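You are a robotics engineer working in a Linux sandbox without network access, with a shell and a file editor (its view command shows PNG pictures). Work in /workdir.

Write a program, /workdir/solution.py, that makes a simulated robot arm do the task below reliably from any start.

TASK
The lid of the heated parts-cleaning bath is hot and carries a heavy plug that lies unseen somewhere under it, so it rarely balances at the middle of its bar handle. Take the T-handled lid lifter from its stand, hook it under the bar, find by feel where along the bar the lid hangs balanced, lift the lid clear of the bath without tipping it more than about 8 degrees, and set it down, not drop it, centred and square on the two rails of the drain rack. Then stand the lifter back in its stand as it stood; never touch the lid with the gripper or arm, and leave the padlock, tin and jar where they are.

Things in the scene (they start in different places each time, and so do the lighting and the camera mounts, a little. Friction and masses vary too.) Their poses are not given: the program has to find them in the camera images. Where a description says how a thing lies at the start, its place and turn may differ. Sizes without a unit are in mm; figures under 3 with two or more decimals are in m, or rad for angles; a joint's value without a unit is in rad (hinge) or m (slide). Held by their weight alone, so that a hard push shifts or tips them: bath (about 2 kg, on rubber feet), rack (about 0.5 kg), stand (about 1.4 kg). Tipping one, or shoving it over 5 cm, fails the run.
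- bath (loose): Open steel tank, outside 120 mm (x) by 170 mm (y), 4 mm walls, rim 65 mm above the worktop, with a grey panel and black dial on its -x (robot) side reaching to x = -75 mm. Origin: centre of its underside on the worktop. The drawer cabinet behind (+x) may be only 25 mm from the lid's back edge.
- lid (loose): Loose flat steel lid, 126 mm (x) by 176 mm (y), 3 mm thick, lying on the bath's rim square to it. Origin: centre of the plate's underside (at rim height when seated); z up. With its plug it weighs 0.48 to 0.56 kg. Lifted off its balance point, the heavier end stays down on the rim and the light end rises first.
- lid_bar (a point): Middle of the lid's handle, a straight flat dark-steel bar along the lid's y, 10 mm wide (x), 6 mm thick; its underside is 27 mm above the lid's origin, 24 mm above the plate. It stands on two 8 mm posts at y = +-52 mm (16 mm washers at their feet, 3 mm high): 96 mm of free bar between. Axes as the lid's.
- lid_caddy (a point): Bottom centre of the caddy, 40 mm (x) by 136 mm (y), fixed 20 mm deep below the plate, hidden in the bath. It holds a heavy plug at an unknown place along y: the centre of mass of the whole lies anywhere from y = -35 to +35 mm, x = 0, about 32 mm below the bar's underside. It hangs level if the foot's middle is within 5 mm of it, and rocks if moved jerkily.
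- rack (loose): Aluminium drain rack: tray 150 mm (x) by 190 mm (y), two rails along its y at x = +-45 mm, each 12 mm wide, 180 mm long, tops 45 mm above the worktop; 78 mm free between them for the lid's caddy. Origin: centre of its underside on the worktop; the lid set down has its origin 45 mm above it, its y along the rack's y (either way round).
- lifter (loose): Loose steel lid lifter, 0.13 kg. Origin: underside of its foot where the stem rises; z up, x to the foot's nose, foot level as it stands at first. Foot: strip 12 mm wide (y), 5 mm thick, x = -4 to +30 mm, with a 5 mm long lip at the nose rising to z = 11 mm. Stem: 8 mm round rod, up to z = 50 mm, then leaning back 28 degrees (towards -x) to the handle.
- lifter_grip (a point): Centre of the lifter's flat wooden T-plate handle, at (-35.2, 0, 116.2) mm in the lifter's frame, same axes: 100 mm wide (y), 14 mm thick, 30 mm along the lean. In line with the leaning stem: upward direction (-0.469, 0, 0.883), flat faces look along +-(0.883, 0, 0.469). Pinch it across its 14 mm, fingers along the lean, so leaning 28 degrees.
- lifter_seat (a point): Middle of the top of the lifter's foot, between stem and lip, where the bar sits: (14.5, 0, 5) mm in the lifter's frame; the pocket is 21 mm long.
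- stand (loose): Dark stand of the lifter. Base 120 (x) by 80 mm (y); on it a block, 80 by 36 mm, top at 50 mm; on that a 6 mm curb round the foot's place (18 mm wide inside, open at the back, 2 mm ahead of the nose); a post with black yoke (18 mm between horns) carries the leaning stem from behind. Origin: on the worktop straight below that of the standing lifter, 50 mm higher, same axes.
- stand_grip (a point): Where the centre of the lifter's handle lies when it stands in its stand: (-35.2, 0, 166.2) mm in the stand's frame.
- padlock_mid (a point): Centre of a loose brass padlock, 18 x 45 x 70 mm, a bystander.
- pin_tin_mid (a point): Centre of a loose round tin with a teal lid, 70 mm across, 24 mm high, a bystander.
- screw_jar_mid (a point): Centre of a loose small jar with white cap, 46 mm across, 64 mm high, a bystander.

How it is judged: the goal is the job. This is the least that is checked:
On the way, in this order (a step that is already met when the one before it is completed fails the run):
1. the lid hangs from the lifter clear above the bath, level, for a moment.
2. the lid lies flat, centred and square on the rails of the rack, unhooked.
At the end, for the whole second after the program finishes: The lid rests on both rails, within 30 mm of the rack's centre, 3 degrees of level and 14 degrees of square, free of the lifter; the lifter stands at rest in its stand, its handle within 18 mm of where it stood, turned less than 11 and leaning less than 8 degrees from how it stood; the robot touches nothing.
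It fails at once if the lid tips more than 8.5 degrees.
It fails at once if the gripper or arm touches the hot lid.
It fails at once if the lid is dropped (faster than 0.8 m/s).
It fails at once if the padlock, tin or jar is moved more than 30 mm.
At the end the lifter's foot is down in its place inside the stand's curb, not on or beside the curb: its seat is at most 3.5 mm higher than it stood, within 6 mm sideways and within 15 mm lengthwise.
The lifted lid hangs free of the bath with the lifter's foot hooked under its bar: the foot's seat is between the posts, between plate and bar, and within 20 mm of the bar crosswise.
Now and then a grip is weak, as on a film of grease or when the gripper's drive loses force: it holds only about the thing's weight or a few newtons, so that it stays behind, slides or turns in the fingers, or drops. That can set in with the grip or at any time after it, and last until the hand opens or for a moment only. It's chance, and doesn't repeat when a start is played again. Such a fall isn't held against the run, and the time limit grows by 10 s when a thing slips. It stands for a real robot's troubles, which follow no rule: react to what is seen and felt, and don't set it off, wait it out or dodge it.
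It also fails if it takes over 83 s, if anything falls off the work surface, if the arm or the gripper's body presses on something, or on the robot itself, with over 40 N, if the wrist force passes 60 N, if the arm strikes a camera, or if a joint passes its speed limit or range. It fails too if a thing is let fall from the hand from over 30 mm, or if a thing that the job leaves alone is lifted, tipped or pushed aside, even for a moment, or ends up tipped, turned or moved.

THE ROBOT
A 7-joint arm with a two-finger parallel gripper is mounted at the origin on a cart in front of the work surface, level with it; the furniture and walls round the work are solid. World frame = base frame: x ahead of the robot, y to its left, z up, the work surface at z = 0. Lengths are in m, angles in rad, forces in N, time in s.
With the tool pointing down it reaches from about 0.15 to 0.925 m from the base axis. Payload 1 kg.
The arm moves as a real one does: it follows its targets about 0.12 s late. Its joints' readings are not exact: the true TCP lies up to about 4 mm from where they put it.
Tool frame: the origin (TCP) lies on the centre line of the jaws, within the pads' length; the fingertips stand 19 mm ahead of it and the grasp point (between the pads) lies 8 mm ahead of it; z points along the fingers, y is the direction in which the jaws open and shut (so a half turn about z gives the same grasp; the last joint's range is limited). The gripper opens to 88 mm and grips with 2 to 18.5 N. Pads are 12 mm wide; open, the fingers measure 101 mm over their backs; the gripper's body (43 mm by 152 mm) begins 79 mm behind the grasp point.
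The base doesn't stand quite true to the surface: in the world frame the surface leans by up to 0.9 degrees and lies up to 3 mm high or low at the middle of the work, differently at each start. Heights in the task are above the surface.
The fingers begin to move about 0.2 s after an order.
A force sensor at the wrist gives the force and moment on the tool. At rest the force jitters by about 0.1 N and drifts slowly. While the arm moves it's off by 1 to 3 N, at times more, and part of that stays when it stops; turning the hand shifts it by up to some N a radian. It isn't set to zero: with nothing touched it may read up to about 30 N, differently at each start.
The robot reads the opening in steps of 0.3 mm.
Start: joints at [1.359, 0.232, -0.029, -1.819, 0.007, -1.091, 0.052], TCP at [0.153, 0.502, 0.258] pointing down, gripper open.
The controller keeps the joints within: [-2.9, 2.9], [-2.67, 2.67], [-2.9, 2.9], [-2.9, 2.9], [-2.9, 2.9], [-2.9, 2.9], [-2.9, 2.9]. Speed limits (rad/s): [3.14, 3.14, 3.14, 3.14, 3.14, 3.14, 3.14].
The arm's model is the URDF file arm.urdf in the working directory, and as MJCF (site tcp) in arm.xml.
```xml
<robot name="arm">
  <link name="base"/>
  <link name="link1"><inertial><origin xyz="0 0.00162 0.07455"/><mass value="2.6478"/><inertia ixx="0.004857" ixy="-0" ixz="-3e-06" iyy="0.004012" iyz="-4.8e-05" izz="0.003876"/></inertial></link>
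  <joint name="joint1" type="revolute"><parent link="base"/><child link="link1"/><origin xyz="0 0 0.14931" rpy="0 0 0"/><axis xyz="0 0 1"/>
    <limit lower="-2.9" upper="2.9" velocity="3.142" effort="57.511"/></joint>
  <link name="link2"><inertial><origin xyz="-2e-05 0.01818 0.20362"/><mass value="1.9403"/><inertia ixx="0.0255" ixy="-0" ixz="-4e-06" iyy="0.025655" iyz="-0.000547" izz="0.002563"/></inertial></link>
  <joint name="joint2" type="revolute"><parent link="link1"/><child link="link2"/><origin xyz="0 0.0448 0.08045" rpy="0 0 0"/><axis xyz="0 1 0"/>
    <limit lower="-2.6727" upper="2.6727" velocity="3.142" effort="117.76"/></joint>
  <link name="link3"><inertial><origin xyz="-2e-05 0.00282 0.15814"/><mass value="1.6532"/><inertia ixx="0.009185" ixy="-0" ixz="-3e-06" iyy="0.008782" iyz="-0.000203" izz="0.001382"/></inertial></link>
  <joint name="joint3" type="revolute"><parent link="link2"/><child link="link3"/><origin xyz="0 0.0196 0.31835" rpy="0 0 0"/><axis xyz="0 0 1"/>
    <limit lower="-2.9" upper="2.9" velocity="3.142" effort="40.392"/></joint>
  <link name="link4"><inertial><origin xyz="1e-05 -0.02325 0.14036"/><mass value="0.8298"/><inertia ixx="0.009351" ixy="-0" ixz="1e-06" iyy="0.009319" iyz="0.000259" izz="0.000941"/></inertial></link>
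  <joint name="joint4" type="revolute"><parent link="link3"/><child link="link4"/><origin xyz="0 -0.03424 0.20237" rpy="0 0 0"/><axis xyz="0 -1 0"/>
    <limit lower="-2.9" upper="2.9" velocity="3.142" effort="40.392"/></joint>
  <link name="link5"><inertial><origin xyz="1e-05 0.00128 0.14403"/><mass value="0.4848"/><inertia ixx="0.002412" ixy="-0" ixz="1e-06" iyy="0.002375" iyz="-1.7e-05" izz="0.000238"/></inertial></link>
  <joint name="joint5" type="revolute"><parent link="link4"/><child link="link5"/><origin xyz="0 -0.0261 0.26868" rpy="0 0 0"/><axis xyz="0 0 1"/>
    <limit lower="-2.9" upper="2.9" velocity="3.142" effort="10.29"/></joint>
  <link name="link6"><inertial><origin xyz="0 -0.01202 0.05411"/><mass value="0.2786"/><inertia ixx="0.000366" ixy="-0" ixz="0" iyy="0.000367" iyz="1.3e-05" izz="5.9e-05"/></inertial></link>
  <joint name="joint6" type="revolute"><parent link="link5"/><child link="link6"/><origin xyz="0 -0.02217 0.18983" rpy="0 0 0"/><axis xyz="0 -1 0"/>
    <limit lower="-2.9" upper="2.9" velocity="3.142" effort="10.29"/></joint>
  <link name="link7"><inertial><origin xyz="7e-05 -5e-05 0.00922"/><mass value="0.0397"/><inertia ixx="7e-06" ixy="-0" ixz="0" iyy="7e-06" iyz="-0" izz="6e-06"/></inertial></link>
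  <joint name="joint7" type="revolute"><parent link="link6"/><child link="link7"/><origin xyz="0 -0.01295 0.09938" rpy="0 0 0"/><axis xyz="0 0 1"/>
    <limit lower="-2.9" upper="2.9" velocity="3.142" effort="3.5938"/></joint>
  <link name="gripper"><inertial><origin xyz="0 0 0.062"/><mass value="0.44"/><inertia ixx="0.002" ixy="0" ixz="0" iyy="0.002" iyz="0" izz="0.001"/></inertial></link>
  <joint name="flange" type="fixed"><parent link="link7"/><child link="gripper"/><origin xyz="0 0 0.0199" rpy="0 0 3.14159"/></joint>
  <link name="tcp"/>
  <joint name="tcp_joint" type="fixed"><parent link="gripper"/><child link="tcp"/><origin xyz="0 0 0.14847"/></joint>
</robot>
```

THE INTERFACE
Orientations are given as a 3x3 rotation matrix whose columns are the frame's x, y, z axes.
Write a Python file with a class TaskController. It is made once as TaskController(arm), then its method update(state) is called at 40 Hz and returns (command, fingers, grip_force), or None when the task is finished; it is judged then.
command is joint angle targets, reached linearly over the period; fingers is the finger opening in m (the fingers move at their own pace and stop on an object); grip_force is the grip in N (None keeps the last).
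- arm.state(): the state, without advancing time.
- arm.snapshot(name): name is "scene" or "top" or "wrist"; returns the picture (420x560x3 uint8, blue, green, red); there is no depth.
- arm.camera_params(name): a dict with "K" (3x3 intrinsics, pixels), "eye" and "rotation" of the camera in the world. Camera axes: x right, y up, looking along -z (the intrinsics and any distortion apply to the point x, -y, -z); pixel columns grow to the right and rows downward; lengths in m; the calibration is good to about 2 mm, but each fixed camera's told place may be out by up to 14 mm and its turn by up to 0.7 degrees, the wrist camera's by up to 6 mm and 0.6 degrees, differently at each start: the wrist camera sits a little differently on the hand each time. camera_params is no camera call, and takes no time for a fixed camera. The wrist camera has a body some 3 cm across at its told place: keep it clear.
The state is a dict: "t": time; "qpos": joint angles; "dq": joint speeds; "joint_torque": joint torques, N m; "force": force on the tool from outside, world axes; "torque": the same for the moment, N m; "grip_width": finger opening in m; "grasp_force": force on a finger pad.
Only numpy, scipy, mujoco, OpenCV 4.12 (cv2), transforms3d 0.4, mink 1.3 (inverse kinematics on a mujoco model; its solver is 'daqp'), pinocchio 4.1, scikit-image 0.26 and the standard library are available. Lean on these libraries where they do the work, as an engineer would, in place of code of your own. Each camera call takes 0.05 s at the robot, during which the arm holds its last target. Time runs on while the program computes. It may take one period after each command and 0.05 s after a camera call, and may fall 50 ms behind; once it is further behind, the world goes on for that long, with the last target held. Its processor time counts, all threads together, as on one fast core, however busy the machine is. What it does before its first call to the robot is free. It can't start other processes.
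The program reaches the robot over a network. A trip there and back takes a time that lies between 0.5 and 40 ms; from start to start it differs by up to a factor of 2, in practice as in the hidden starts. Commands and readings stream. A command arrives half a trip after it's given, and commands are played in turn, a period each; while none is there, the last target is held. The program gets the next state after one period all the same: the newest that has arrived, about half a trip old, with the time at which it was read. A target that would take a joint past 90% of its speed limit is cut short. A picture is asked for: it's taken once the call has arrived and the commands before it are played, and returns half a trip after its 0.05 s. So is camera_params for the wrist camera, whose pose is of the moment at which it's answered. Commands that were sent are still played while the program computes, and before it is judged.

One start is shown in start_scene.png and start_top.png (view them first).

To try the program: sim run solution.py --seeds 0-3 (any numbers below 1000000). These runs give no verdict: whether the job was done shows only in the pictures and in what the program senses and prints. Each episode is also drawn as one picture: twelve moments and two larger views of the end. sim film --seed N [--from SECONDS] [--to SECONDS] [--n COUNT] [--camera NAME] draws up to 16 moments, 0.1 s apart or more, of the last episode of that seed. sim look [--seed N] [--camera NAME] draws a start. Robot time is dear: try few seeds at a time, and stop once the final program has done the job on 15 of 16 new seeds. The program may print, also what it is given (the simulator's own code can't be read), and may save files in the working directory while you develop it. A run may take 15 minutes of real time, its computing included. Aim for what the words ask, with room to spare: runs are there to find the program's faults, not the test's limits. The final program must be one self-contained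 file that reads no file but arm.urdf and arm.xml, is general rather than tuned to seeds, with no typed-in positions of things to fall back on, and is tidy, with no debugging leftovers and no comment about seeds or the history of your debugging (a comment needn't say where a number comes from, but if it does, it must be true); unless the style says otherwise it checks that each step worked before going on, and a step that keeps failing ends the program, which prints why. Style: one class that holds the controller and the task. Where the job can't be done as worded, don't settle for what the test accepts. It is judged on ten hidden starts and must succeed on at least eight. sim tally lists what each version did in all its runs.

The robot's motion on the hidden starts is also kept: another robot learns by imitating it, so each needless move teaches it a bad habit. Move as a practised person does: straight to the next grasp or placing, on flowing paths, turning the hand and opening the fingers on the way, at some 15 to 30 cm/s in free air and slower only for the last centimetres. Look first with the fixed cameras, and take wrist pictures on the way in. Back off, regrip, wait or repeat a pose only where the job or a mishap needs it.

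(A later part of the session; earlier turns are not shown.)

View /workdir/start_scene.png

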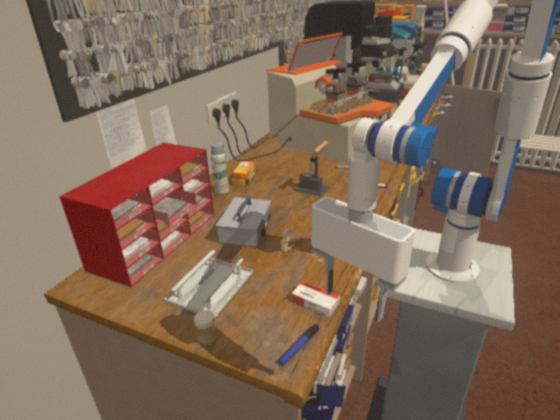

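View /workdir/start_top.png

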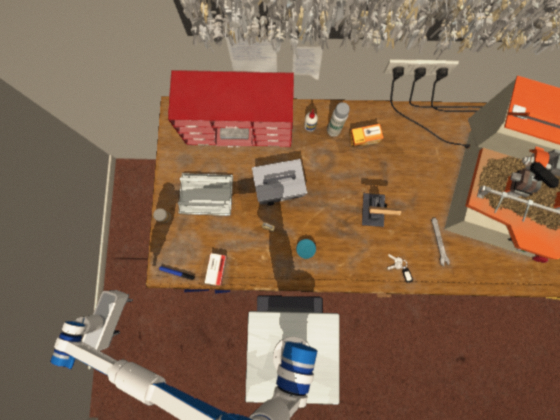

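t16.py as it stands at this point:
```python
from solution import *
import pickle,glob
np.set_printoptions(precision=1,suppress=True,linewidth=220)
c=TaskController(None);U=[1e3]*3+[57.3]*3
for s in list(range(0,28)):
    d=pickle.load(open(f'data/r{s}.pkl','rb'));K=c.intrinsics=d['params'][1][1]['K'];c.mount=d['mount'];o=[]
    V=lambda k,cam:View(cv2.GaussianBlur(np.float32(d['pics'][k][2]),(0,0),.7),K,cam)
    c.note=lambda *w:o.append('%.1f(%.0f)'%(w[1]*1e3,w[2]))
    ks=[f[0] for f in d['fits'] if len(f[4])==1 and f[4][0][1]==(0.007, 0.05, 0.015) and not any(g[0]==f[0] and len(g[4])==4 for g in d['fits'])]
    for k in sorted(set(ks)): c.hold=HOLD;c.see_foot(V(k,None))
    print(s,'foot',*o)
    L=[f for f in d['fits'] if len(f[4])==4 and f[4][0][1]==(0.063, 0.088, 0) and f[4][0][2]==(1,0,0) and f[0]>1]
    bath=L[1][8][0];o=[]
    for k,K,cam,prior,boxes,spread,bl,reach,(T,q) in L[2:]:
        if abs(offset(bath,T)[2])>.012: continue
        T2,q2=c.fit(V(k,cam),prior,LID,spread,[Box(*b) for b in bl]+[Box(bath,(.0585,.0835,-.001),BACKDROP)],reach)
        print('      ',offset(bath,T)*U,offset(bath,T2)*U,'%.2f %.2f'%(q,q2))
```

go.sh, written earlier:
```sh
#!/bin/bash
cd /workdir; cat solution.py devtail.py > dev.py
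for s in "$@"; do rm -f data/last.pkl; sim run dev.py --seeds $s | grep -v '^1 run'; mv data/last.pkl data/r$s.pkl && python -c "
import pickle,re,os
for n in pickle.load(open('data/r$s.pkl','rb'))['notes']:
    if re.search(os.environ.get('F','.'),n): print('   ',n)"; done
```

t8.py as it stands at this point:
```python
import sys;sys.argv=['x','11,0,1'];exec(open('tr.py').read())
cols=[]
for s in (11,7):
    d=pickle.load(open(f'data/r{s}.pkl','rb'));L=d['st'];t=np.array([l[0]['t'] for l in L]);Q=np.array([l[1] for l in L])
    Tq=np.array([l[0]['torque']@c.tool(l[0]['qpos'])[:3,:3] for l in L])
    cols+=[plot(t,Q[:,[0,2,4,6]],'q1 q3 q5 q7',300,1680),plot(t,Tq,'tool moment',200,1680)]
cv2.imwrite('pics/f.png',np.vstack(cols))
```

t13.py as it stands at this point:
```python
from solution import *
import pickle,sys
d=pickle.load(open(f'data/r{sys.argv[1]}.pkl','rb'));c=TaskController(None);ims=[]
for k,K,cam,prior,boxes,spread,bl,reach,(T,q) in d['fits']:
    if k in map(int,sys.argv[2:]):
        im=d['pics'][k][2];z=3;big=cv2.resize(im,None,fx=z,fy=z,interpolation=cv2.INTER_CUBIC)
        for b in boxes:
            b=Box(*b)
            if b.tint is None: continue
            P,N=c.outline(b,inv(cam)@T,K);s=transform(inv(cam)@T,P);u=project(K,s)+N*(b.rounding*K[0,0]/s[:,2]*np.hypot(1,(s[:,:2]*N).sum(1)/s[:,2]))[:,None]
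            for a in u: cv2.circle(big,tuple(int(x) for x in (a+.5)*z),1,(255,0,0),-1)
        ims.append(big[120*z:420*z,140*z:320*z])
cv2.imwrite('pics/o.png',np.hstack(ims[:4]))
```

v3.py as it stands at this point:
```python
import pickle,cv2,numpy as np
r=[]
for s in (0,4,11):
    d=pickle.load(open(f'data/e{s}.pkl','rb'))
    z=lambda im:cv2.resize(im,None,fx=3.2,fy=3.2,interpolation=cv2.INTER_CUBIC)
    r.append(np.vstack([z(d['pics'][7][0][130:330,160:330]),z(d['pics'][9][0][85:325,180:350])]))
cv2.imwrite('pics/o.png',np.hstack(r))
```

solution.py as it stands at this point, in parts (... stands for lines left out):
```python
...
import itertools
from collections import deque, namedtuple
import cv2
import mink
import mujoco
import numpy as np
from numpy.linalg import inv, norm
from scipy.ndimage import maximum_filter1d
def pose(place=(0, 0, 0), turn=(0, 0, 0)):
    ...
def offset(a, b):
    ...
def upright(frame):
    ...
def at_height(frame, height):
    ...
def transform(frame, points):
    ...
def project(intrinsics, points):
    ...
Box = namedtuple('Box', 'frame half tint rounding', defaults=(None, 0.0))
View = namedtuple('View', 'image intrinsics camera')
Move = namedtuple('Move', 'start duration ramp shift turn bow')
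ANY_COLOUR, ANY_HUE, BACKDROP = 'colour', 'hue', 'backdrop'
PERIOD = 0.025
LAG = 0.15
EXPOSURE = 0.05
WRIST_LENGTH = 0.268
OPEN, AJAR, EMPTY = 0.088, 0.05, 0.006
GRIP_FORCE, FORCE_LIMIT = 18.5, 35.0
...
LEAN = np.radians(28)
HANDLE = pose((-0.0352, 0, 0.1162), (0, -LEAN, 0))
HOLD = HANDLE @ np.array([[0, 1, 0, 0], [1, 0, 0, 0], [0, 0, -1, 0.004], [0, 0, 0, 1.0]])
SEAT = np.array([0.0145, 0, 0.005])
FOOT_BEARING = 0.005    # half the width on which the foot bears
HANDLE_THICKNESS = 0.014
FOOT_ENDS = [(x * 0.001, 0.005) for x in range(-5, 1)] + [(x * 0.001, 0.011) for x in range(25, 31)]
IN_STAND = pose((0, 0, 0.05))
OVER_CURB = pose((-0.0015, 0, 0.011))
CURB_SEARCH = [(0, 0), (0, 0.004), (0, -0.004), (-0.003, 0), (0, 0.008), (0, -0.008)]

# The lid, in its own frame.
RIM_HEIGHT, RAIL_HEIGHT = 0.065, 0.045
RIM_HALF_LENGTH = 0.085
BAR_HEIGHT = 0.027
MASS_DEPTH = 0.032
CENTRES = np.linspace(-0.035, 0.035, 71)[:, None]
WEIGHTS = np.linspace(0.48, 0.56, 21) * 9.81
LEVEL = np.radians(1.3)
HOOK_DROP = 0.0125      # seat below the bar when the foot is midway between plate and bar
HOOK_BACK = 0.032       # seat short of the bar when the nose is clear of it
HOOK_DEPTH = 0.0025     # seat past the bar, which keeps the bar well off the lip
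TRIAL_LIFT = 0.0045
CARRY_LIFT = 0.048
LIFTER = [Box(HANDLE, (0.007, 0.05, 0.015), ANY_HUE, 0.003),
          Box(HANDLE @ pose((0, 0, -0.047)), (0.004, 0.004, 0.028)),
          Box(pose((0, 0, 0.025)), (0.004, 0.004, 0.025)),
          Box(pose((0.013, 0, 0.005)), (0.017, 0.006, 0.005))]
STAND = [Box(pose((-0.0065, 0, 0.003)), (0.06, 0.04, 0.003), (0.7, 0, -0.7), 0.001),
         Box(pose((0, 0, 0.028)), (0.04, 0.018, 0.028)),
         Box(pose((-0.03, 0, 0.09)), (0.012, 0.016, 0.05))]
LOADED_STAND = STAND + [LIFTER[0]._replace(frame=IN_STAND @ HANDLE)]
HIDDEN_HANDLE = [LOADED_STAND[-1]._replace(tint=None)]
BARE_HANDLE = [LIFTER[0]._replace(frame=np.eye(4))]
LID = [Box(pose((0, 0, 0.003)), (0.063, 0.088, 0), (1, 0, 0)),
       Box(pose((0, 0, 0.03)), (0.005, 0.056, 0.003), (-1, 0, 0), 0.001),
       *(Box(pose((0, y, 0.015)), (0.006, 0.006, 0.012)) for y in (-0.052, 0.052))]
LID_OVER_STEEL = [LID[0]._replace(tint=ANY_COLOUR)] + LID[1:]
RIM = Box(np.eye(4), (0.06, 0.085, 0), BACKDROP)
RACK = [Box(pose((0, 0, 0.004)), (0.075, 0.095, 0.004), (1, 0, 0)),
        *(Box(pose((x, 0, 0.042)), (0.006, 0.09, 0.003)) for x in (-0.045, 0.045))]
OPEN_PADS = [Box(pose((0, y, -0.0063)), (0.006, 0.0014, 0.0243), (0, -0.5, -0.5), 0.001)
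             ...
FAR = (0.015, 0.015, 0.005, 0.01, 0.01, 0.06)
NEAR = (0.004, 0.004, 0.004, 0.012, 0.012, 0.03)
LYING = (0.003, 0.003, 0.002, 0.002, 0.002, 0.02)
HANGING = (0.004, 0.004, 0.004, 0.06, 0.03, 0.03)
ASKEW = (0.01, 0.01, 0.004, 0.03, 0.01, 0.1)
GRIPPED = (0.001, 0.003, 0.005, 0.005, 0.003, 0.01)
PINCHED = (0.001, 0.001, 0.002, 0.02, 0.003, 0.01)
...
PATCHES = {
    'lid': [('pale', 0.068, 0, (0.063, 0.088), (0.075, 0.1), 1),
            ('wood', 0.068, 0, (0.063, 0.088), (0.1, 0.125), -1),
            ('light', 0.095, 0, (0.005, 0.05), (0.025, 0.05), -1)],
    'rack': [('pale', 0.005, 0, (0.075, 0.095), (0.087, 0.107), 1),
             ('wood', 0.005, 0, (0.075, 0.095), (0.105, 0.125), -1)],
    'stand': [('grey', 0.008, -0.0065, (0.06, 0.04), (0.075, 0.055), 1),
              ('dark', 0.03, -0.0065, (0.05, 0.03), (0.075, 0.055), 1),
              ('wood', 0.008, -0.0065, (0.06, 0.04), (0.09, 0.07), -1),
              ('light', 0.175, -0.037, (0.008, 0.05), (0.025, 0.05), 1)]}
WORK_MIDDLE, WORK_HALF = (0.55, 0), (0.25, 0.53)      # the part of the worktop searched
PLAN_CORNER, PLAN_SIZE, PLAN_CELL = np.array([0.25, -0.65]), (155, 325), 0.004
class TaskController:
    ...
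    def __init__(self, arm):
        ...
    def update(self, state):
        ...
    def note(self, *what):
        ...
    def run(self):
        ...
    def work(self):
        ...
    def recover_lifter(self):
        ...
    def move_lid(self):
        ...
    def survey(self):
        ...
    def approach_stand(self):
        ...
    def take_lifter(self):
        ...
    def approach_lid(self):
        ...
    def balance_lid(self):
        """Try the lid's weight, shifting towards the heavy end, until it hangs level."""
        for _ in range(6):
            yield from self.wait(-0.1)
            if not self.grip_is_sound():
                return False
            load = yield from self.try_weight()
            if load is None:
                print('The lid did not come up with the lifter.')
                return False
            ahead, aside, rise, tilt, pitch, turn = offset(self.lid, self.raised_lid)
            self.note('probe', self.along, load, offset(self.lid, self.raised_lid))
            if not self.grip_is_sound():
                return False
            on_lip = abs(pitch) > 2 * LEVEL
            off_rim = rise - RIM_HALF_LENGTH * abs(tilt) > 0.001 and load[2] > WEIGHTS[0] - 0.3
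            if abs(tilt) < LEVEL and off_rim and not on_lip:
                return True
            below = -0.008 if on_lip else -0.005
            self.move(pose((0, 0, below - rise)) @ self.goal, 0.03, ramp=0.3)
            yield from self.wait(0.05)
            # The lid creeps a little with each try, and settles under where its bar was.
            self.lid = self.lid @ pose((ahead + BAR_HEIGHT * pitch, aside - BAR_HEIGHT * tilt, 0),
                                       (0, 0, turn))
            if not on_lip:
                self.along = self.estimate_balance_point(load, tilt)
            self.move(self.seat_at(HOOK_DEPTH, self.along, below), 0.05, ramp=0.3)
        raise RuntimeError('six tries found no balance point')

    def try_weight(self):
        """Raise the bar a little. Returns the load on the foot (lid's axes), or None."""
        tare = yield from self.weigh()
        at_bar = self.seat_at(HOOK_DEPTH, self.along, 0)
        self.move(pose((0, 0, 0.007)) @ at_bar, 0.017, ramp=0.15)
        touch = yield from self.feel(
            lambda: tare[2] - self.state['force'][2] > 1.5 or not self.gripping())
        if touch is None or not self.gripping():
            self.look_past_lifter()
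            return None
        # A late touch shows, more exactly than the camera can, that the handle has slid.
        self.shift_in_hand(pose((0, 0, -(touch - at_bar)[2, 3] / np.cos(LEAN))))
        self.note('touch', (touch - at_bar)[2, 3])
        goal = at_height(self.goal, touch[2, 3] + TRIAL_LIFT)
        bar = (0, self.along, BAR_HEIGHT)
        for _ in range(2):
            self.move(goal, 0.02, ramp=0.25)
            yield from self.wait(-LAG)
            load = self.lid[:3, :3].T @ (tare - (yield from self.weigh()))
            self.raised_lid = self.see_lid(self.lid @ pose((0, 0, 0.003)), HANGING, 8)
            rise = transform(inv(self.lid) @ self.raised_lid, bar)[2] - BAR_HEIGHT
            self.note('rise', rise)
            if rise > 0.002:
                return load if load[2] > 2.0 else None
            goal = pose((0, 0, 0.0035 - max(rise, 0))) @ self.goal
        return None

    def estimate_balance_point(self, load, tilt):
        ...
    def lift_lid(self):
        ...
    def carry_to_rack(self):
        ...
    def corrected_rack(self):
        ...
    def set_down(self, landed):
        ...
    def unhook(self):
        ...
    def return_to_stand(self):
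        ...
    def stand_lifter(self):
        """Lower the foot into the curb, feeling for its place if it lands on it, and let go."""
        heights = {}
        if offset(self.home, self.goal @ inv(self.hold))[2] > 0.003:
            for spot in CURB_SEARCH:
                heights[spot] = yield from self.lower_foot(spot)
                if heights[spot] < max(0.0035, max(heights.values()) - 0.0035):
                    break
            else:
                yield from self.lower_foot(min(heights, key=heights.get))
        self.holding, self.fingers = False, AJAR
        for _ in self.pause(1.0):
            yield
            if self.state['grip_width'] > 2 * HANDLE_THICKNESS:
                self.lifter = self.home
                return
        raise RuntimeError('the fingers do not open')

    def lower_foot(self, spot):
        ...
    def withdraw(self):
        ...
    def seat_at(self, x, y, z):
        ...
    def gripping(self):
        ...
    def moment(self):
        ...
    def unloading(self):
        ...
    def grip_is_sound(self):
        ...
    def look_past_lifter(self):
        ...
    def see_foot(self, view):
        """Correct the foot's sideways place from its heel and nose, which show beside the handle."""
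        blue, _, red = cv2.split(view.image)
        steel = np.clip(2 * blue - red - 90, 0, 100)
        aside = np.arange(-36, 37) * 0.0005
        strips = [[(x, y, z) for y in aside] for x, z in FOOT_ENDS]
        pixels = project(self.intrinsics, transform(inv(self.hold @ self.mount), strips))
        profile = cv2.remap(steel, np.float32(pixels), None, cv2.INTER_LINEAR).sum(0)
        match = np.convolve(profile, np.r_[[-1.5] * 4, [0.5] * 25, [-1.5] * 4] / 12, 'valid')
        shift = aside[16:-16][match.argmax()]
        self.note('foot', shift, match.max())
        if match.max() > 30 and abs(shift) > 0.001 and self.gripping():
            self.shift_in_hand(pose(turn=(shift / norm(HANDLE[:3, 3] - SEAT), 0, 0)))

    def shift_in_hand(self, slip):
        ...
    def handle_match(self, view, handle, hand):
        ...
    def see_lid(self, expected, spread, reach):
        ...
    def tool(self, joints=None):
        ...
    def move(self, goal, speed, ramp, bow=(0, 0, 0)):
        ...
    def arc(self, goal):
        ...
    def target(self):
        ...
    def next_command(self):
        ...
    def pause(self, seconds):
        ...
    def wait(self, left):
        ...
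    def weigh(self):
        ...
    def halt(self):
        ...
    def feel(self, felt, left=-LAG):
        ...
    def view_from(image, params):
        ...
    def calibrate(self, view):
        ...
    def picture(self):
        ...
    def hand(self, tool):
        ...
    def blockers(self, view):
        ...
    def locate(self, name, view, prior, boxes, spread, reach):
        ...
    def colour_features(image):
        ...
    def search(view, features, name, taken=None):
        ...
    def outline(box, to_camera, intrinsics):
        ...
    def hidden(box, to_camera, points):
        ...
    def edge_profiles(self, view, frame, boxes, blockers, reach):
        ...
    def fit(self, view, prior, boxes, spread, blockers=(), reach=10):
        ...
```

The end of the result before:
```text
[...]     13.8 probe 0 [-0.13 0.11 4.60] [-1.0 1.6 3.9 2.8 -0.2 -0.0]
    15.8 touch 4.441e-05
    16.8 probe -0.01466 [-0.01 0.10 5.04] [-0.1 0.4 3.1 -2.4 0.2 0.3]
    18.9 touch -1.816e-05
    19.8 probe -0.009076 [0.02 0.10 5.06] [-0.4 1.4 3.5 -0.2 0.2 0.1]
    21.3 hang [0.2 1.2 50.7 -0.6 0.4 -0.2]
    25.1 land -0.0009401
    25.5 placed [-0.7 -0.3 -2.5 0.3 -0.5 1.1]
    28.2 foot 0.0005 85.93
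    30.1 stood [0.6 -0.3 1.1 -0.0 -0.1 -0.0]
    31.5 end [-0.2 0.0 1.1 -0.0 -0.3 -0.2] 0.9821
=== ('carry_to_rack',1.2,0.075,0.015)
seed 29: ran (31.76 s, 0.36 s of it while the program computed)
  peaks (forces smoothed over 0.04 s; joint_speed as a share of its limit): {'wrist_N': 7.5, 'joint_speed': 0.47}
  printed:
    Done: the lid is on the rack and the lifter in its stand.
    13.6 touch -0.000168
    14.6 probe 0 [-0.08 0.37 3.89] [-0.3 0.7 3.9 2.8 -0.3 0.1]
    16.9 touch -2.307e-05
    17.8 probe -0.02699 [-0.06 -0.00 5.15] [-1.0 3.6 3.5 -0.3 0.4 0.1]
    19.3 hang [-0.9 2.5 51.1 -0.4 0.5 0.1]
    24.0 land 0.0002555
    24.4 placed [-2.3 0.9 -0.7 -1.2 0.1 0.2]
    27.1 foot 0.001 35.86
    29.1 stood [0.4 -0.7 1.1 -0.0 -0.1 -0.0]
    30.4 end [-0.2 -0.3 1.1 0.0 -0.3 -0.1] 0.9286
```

```bash
cd /workdir; sed -i 's/load\[2\] > WEIGHTS\[0\] - 0.3/load[2] > WEIGHTS[0] - 0.4/' solution.py; cat > chk.py <<'E'
from solution import *
import pickle,sys
c=TaskController(None)
for s in sys.argv[1:]:
    d=pickle.load(open(f'data/r{s}.pkl','rb'));p=d['params'][0][1];v=c.view_from(d['top_end'],p);rack=d['fits'][4][8][0]
    T,q=c.fit(v,rack@pose((0,0,.045)),LID[1:2],(.01,.01,1e-4,1e-4,1e-4,.05),reach=4) ;o=offset(rack,T)
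    g=np.array([l[0]['grasp_force'] for l in d['st']]);t=np.array([l[0]['t'] for l in d['st']]);w=(g>1)&(g<16)&(np.array([l[2] for l in d['st']])==0)
    w&=np.r_[False,w[:-1]]
    print(s,'bar vs rack mm',(o[:2]*1e3).round(1),'deg %.1f q %.2f'%(np.degrees(o[5]),q),'weak drive at',t[w].round(1)[[0,-1]] if w.any() else '-')
E
F='probe|placed|stood|end|SLIP|Trace' ./go.sh 30 31 32 33 34 35 36 37 | grep -v drawn; python chk.py 30 31 32 33 34 35 36 37
```

```text
seed 30: ran (34.26 s, 0.42 s of it while the program computed)
  peaks (forces smoothed over 0.04 s; joint_speed as a share of its limit): {'wrist_N': 6.57, 'joint_speed': 0.4}
  printed:
    Done: the lid is on the rack and the lifter in its stand.
    14.7 probe 0 [-0.30 0.15 4.51] [-0.3 1.7 4.0 2.7 -0.3 -0.3]
    17.7 probe -0.01624 [-0.04 -0.04 4.97] [0.5 0.8 3.5 -1.6 0.3 -0.1]
    20.7 probe -0.01075 [-0.01 -0.24 5.03] [0.1 1.9 4.1 0.1 0.4 0.0]
    26.4 placed [1.0 0.2 -0.7 -0.5 -0.2 0.2]
    31.5 stood [0.8 -0.6 -0.3 -0.0 -0.1 -0.0]
    32.9 end [-0.2 -0.6 1.7 -0.0 -0.5 -0.1] 0.9189
seed 31: ran (33.84 s, 0.43 s of it while the program computed)
  peaks (forces smoothed over 0.04 s; joint_speed as a share of its limit): {'wrist_N': 6.67, 'joint_speed': 0.35}
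  printed:
    Done: the lid is on the rack and the lifter in its stand.
    13.6 probe 0 [0.19 0.21 3.74] [0.2 1.0 3.8 2.9 -0.3 -0.4]
    16.9 probe -0.02831 [-0.07 0.17 4.99] [1.3 0.4 3.5 -0.1 0.5 -1.0]
    23.4 placed [0.8 0.3 1.2 -0.0 -0.5 0.2]
    29.6 stood [-0.4 -0.1 4.6 -0.0 -0.0 -0.0]
    31.1 stood [0.8 3.9 -1.0 -0.0 -0.1 0.0]
    32.5 end [-0.4 5.2 4.3 0.1 -0.0 -0.2] 0.9643
seed 32: ran (30.36 s, 0.42 s of it while the program computed)
  peaks (forces smoothed over 0.04 s; joint_speed as a share of its limit): {'wrist_N': 7.74, 'joint_speed': 0.28}
  printed:
    Done: the lid is on the rack and the lifter in its stand.
    13.0 probe 0 [0.01 -0.37 4.00] [0.4 -1.7 4.3 -3.1 0.0 0.4]
    16.2 probe 0.0257 [-0.13 -0.09 5.27] [2.1 -0.3 3.3 -0.8 0.1 1.0]
    21.6 placed [-0.8 0.7 2.2 -0.2 0.4 0.0]
    27.6 stood [0.9 0.0 -0.5 -0.0 -0.1 0.0]
    29.0 end [-0.6 0.0 0.8 0.1 -0.3 -0.2] 0.8929
seed 33: ran (29.71 s, 0.39 s of it while the program computed)
  peaks (forces smoothed over 0.04 s; joint_speed as a share of its limit): {'wrist_N': 8.96, 'joint_speed': 0.47}
  printed:
    Done: the lid is on the rack and the lifter in its stand.
    12.6 probe 0 [0.01 0.20 4.56] [0.4 0.8 3.7 2.6 -0.1 -0.8]
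    15.6 probe -0.01568 [0.06 -0.11 5.01] [1.2 -0.7 3.2 -0.4 0.6 -0.8]
    21.4 placed [1.1 2.9 -1.4 -0.3 1.5 0.4]
    27.0 stood [0.8 -0.3 -0.3 -0.0 -0.1 -0.0]
    28.4 end [-0.6 -0.3 0.3 -0.0 -0.3 -0.1] 0.9107
seed 34: ran (28.84 s, 0.35 s of it while the program computed)
  peaks (forces smoothed over 0.04 s; joint_speed as a share of its limit): {'wrist_N': 6.54, 'joint_speed': 0.32}
  printed:
    Done: the lid is on the rack and the lifter in its stand.
    15.0 probe 0 [-0.16 0.02 4.91] [-0.0 0.2 3.1 -0.1 0.2 -0.0]
    20.6 placed [0.6 2.5 -1.3 -0.1 0.4 0.1]
    26.1 stood [0.5 -0.4 -0.0 -0.0 -0.1 -0.0]
    27.5 end [-0.5 -0.7 0.8 0.0 -0.7 -0.1] 0.9018
seed 35: ran (31.86 s, 0.38 s of it while the program computed)
  peaks (forces smoothed over 0.04 s; joint_speed as a share of its limit): {'wrist_N': 8.19, 'joint_speed': 0.29}
  printed:
    Done: the lid is on the rack and the lifter in its stand.
    13.5 probe 0 [0.01 -0.01 4.72] [0.3 0.9 3.7 2.5 -0.2 -1.1]
    16.5 probe -0.01231 [0.14 -0.19 4.81] [1.1 -0.7 3.2 -0.4 0.5 -0.2]
    22.8 placed [1.1 0.3 2.3 0.1 1.0 0.2]
    29.1 stood [0.9 -0.1 -0.5 -0.0 -0.1 0.0]
    30.5 end [-0.5 0.1 0.9 0.1 -0.5 -0.0] 1
seed 36: ran (31.0 s, 0.45 s of it while the program computed)
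  peaks (forces smoothed over 0.04 s; joint_speed as a share of its limit): {'wrist_N': 6.68, 'joint_speed': 0.37}
  printed:
    Done: the lid is on the rack and the lifter in its stand.
    14.6 probe 0 [-0.22 0.05 4.77] [-0.2 -1.9 3.3 -2.8 -0.2 0.1]
    17.6 probe 0.01177 [-0.07 0.01 4.89] [0.7 1.6 3.0 0.3 0.1 -0.5]
    23.2 placed [-1.2 -0.2 -0.8 -0.3 1.0 0.0]
    28.3 stood [1.0 -0.8 -1.6 -0.0 -0.1 -0.0]
    29.6 end [-0.4 -0.4 2.1 0.1 -0.0 -0.2] 0.8929
seed 37: ran (31.47 s, 0.42 s of it while the program computed)
  peaks (forces smoothed over 0.04 s; joint_speed as a share of its limit): {'wrist_N': 7.84, 'joint_speed': 0.41}
  printed:
    Done: the lid is on the rack and the lifter in its stand.
    13.1 probe 0 [0.05 -0.08 3.51] [0.0 0.8 4.1 2.7 -0.2 -0.1]
    16.5 probe -0.02962 [-0.07 -0.15 4.90] [0.6 -0.4 4.0 0.0 0.5 -0.9]
    22.8 placed [0.7 1.2 -2.4 -0.6 1.0 0.4]
    28.8 stood [0.8 -0.2 -1.1 -0.0 -0.1 -0.0]
    30.1 end [-0.2 -0.2 1.4 0.1 -0.6 -0.0] 0.964
30 bar vs rack mm [0.8 0. ] deg -0.2 q 0.50 weak drive at -
31 bar vs rack mm [-1.3 -0. ] deg -0.4 q 0.50 weak drive at -
32 bar vs rack mm [-1.2  0. ] deg 0.1 q 0.90 weak drive at -
33 bar vs rack mm [0.2 0. ] deg 0.5 q 0.90 weak drive at -
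34 bar vs rack mm [-1.2  0. ] deg 0.1 q 0.95 weak drive at -
35 bar vs rack mm [-1.1  0. ] deg -0.2 q 0.90 weak drive at -
36 bar vs rack mm [ 0.4 -0. ] deg 0.2 q 0.50 weak drive at -
37 bar vs rack mm [-3.9  0. ] deg -0.1 q 1.00 weak drive at -
```

```bash
cd /workdir; cat > t17.py <<'E'
from solution import *
import pickle,sys
d=pickle.load(open(f'data/r{sys.argv[1]}.pkl','rb'));K=d['params'][1][1]['K'];ims=[];t0,t1=map(float,sys.argv[2:4])
for n in d['notes']: 
    if any(k in n for k in('hold','foot','touch','gripped','stand','lifter')): print(n)
for n,t,im in [d['pics'][i] for i in(4,5,-2,-1)]:
        x0,y0,z=215,130,5;big=cv2.resize(im[y0:y0+130,x0:x0+84],None,fx=z,fy=z,interpolation=cv2.INTER_CUBIC)
        T=inv(d['mount'])@inv(HOLD)
        for P in ([(25,-6,11),(25,6,11),(30,6,11),(30,-6,11)],[(-4,-6,5),(-4,6,5),(0,6,5),(0,-6,5)]):
            u=(project(K,transform(T,np.array(P)*1e-3))-(x0,y0)+.5)*z;cv2.polylines(big,[u.astype(np.int32)],True,(255,0,0),1)
        cv2.putText(big,'%.1f'%t,(5,20),0,.7,(255,255,0),2);ims.append(big)
c=TaskController(None);r=[x[0] for x in d['st'] if t0-.3<x[0]['t']<t0]
G=[l for l in d['st'] if l[0]['grasp_force']>15][2];H=c.tool(G[0]['qpos'])@inv(HOLD)
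for l in d['st'][::2]:
    s=l[0]
    if t0<s['t']<t1:
        L=c.tool(s['qpos'])@inv(HOLD)
        print('%.2f'%s['t'],(offset(H,L)[:3]*1e3).round(1),((s['force']-np.mean([x['force'] for x in r],0))@L[:3,:3]).round(1),((s['torque']-np.mean([x['torque'] for x in r],0))@L[:3,:3]).round(2))
cv2.imwrite('pics/o.png',np.hstack(ims))
E
python t17.py 31 29.3 31.3
```

View /workdir/pics/o.png

```text
4.5 stand [-11.9 -13.6 -3.1 0.3 -0.8 -0.3] 0.9351
5.8 stand [0.3 1.2 -1.5 0.1 -0.1 -0.1] 1
5.8 lifter [-0.1 0.2 1.5 0.2 -0.8 0.2] 0.9948
6.9 gripped [0.1 0.0 0.1 0.0 -0.1 0.1]
7.5 hold [0.0 -0.0 0.2 0.3 -0.1 0.0] 0 3.604
9.4 hold [0.0 -0.1 -0.0 0.2 -0.1 -0.2] 0 3.593
10.4 hold [0.1 -0.3 0.2 0.2 -0.1 -0.2] 0 3.865
12.7 touch 0.001244
13.6 hold [0.0 -0.2 -0.1 0.3 -0.1 -0.2] 0 3.606
16.0 touch -0.0002429
16.9 hold [0.1 -0.2 -0.1 0.3 -0.1 -0.2] 0 3.546
18.4 hold [0.1 -0.2 -0.1 0.3 -0.1 -0.2] 0 3.542
23.4 hold [-0.0 -0.0 0.0 0.1 -0.0 -0.1] 0 3.651
27.8 hold [0.0 -0.1 0.0 0.2 -0.1 -0.0] 0 3.587
27.8 foot 0.0065 160.7
32.5 stand [-0.2 -0.6 -1.2 0.0 0.1 -0.1] 1
29.35 [-1.4 -6.4  8.5] [-0.1 -0.3  0.4] [ 0. -0. -0.]
29.40 [-1.4 -6.4  7.7] [ 0.2  0.4 -0.1] [ 0.01 -0.01  0.01]
29.45 [-1.3 -6.4  6.9] [0.2 0.1 0.4] [-0.   -0.01 -0.01]
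29.50 [-1.3 -6.4  6.1] [ 0.  -0.3  0.5] [ 0.02 -0.01  0.01]
29.55 [-0.7 -6.7  5.9] [-1.   0.2  3.6] [ 0.04 -0.27  0.01]
29.60 [-0.2 -6.9  5.8] [-0.9  0.4  5.3] [ 0.07 -0.37  0.02]
29.65 [ 0.2 -7.   5.8] [-1.5  0.4  6.9] [ 0.06 -0.49  0.05]
29.70 [ 0.3 -7.   5.8] [-1.3  0.2  6.3] [ 0.05 -0.41  0.02]
29.75 [ 0.1 -6.9  5.8] [-0.2 -0.2  5. ] [-0.01 -0.54  0.  ]
29.80 [-0.3 -6.6  5.8] [ 0.2 -0.5  2.9] [-0.09 -0.52 -0.03]
29.85 [-1.2 -5.8  5.9] [-0.1  0.1  1.7] [-0.05 -0.23 -0.02]
29.90 [-2.1 -4.8  6.1] [-0.2  0.2 -0.4] [-0.   -0.    0.01]
29.95 [-2.7 -4.   6.7] [-0.4 -0.2 -0.7] [0.   0.01 0.01]
30.00 [-3.  -3.3  7.8] [-0.2  0.4 -0.2] [ 0.   -0.   -0.01]
30.05 [-2.8 -2.7  9.2] [-0.2 -0.  -0.6] [ 0.01 -0.    0.  ]
30.10 [-2.6 -2.3 10.4] [-0.1  0.2  0. ] [-0.01 -0.01  0.  ]
30.15 [-2.5 -2.1 11.1] [ 0.1  0.1 -0. ] [ 0.02 -0.    0.02]
30.20 [-2.4 -2.  11.3] [-0.   0.1 -0.1] [ 0.02 -0.02 -0.01]
30.25 [-2.4 -2.1 11.3] [-0.2  0.2 -0.1] [-0.01  0.01  0.  ]
30.30 [-2.1 -2.4 11.4] [-0.4  0.4  0.1] [ 0.01  0.   -0.  ]
30.35 [-1.8 -2.6 11.2] [ 0.1 -0.1  0.1] [ 0.   -0.01  0.01]
30.40 [-1.7 -2.6 10.6] [ 0.4  0.  -0.1] [-0.   -0.   -0.01]
30.45 [-1.6 -2.6  9.7] [ 0.1 -0.5  0.3] [ 0.   -0.01 -0.01]
30.50 [-1.6 -2.7  8.7] [-0.3 -0.4 -0.1] [-0.02 -0.01  0.  ]
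30.55 [-1.6 -2.7  7.7] [-0.5 -0.4  0.4] [0.01 0.01 0.  ]
30.60 [-1.5 -2.6  6.8] [-0.2 -0.2 -0. ] [ 0.   -0.02  0.  ]
30.65 [-1.4 -2.6  5.9] [-0.1  0.2 -0.4] [-0.   -0.01 -0.01]
30.70 [-1.2 -2.5  5.1] [-0.6  0.4 -0.1] [ 0.05 -0.02  0.01]
30.75 [-1.2 -2.4  4.3] [-0.3  0.4  0.3] [ 0.05 -0.   -0.  ]
30.80 [-1.1 -2.4  3.5] [-0.1  0.6  0.3] [0.05 0.   0.02]
30.85 [-1.  -2.4  2.7] [-0.1  0.2 -0.2] [ 0.05 -0.01  0.03]
30.90 [-0.7 -2.5  2. ] [-0.6  0.   0.4] [ 0.04 -0.08  0.03]
30.95 [-0.4 -2.5  1.5] [-0.3  0.2  0.6] [ 0.07 -0.12  0.04]
31.00 [-0.1 -2.5  0.9] [0.4 0.1 0.7] [ 0.08 -0.14  0.04]
31.05 [ 0.2 -2.6  0.3] [-0.5  0.2  2.7] [ 0.09 -0.25  0.04]
31.10 [ 0.7 -2.8  0.2] [-1.2  0.1  5.5] [ 0.17 -0.33  0.07]
31.15 [ 1.1 -3.   0.2] [-1.3  0.5  7.1] [ 0.17 -0.44  0.09]
31.20 [ 1.3 -3.   0.2] [-1.8  0.6  7.7] [ 0.21 -0.5   0.09]
31.25 [ 1.3 -3.1  0.2] [-1.7  0.8  7.6] [ 0.23 -0.52  0.11]
```

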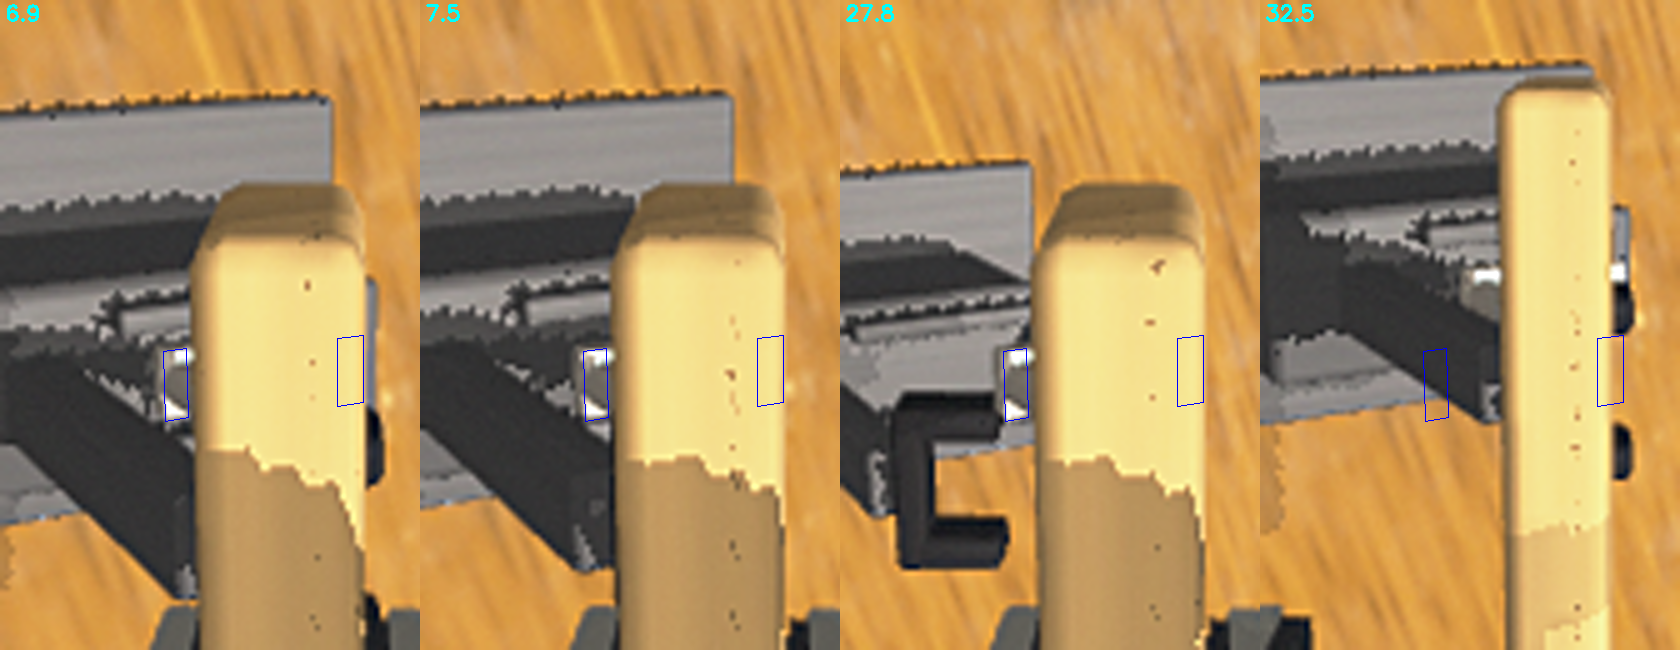

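```bash
cd /workdir; cat > e8.py <<'E'
exec(open('ed.py').read())
between("        blue, _, red = cv2.split(view.image)","        aside =","        steel = np.clip(view.image.min(2) - 190, 0, 30)\n")
rep("        shift = aside[16:-16][match.argmax()]\n","        shifts = aside[16:-16]\n        shift = shifts[(match * (1 - 40 * abs(shifts))).argmax()]\n")
rep("match.max() > 30 and","match.max() > 12 and")
rep("-(touch - at_bar)[2, 3] / np.cos(LEAN)","-((touch - at_bar)[2, 3] - 0.0005) / np.cos(LEAN)")
rep("if heights[spot] < max(0.0035, max(heights.values()) - 0.0035):","if heights[spot] < max(CURB_HEIGHT / 2, max(heights.values()) - 0.6 * CURB_HEIGHT):")
rep("[2] > 0.003:\n            for spot","[2] > CURB_HEIGHT / 2:\n            for spot")
rep("OVER_CURB =","CURB_HEIGHT = 0.006\nOVER_CURB =")
save()
E
python e8.py; sed -i 's/range(0,28)/range(0,38)/; /^    L=\[f/,$d' t16.py; python t16.py
```

```text
0 foot 0.0(1) 0.0(9)
1 foot 0.0(50) 0.0(77)
2 foot 0.0(11) 0.0(8)
3 foot 0.0(15) 0.0(13)
4 foot -10.0(0) 0.0(0)
5 foot 0.0(10) 0.0(11)
6 foot 0.0(4) 0.0(11)
7 foot 0.0(80) 0.0(82)
8 foot 0.0(79) 0.0(68)
9 foot 0.0(12) 0.0(10)
10 foot 0.0(5) 0.0(4) 0.0(48)
11 foot 0.0(13) 0.0(13) 0.0(20)
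12 foot 0.0(2) 0.0(3) 0.0(0) 0.0(1) 0.0(1)
13 foot -10.0(0) -10.0(0) -10.0(0) -10.0(0) 0.0(6)
14 foot 0.0(7) 0.0(5) 0.0(7)
15 foot 0.0(60) 0.0(59) 0.0(61)
16 foot 0.0(43) 0.0(43) 0.0(57)
17 foot 0.0(32) 0.0(27) 0.0(43)
18 foot -10.0(0) -10.0(0) -10.0(0)
19 foot 0.0(51) 0.0(51) 0.0(48)
20 foot 0.0(27) 0.0(22) 0.0(22)
21 foot 0.0(6) 0.0(5) 0.0(47)
22 foot 0.0(12) 0.0(9) 0.0(13)
23 foot 0.0(26) 0.0(20) 0.0(23)
24 foot 0.0(109) 0.0(100) 1.0(89)
25 foot 0.0(32) 0.0(28) 0.0(52) 0.0(17) 0.0(27) 0.0(26) 0.0(30)
26 foot -10.0(0) -10.0(0) -10.0(0)
27 foot 0.0(8) 0.0(9) 0.0(9)
28 foot 0.0(115) 0.0(109) 0.0(16)
29 foot 0.0(11) 0.0(1) -10.0(0)
30 foot 0.0(36) 0.0(47) 0.0(45)
31 foot 0.0(14) 0.0(15) 0.0(19)
32 foot 0.0(48) 0.0(39) 0.0(48)
33 foot 0.0(9) 0.0(6) 0.0(4)
34 foot 0.0(80) 0.0(88) 0.0(91)
35 foot -10.0(0) -10.0(0) -10.0(0)
36 foot 0.0(15) 0.0(14) 0.0(14)
37 foot 0.0(52) 0.0(50) 0.0(54)
```

```bash
cd /workdir; sed -i 's/match.max() > 12 and/match.max() > 8 and/' solution.py; cat > t18.py <<'E'
from solution import *
import pickle
c=TaskController(None);c.state={'grasp_force':18}
for s in range(38):
    d=pickle.load(open(f'data/r{s}.pkl','rb'));K=c.intrinsics=d['params'][1][1]['K'];c.mount=d['mount'];o=[]
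    v=View(cv2.GaussianBlur(np.float32(d['pics'][-2][2]),(0,0),.7),K,None)
    for e in(-.006,-.003,0,.003,.006):
        c.hold=HOLD;c.shift_in_hand(pose(turn=(e/.1215,0,0)));c.see_foot(v);o.append(transform(HOLD@inv(c.hold),SEAT)[1]*1e3)
    print(s,np.round(o,1),end='\n' if s%2 else '     ')
E
python t18.py
```

```text
0 [-0.5 -0.   0.   3.   6. ]     1 [-0.  -0.   0.   1.5  1.5]
2 [-0.5 -0.   0.   3.   6. ]     3 [-0.5 -0.5  0.   1.5  1.5]
4 [-6. -3.  0.  3.  6.]     5 [-6.  -1.   0.   0.5  1. ]
6 [-0.5 -0.   0.   1.   1. ]     7 [-1.  -0.5  0.   0.5  0.5]
8 [-0.  -0.   0.   0.5  0.5]     9 [-0.5 -0.   0.   1.   6. ]
10 [-0. -0.  0.  3.  2.]     11 [-1.5 -1.5  0.   0.   0. ]
12 [-6. -3.  0.  3.  6.]     13 [-6. -3.  0.  3.  6.]
14 [-6. -3.  0.  3.  6.]     15 [-0.5 -0.5  0.   1.   1. ]
16 [-1. -1.  0.  0.  0.]     17 [-0.5 -0.5  0.   1.   1. ]
18 [-6. -3.  0.  3.  6.]     19 [-0.5 -0.5  0.   0.5  0.5]
20 [-1.5 -1.   0.   1.   1. ]     21 [-0. -0.  0.  1.  1.]
22 [-1. -1.  0.  1.  1.]     23 [-0. -0.  0.  1.  1.]
24 [0.5 1.  0.  3.  2. ]     25 [-1.5 -1.5  0.   0.5  0.5]
26 [-6. -3.  0.  3.  6.]     27 [-6.  -3.   0.   1.   1.5]
28 [-0.  -0.   0.   1.5  1.5]     29 [-6. -3.  0.  3.  6.]
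30 [-1.  -1.   0.   0.5  0.5]     31 [-0.5 -0.   0.   1.   1. ]
32 [-1.  -0.5  0.   0.5  0.5]     33 [-6. -3.  0.  3.  6.]
34 [-1. -1.  0.  0.  0.]     35 [-6. -3.  0.  3.  6.]
36 [-0.5 -0.   0.   0.5  1. ]     37 [-0.5 -0.5  0.   1.   1. ]
```

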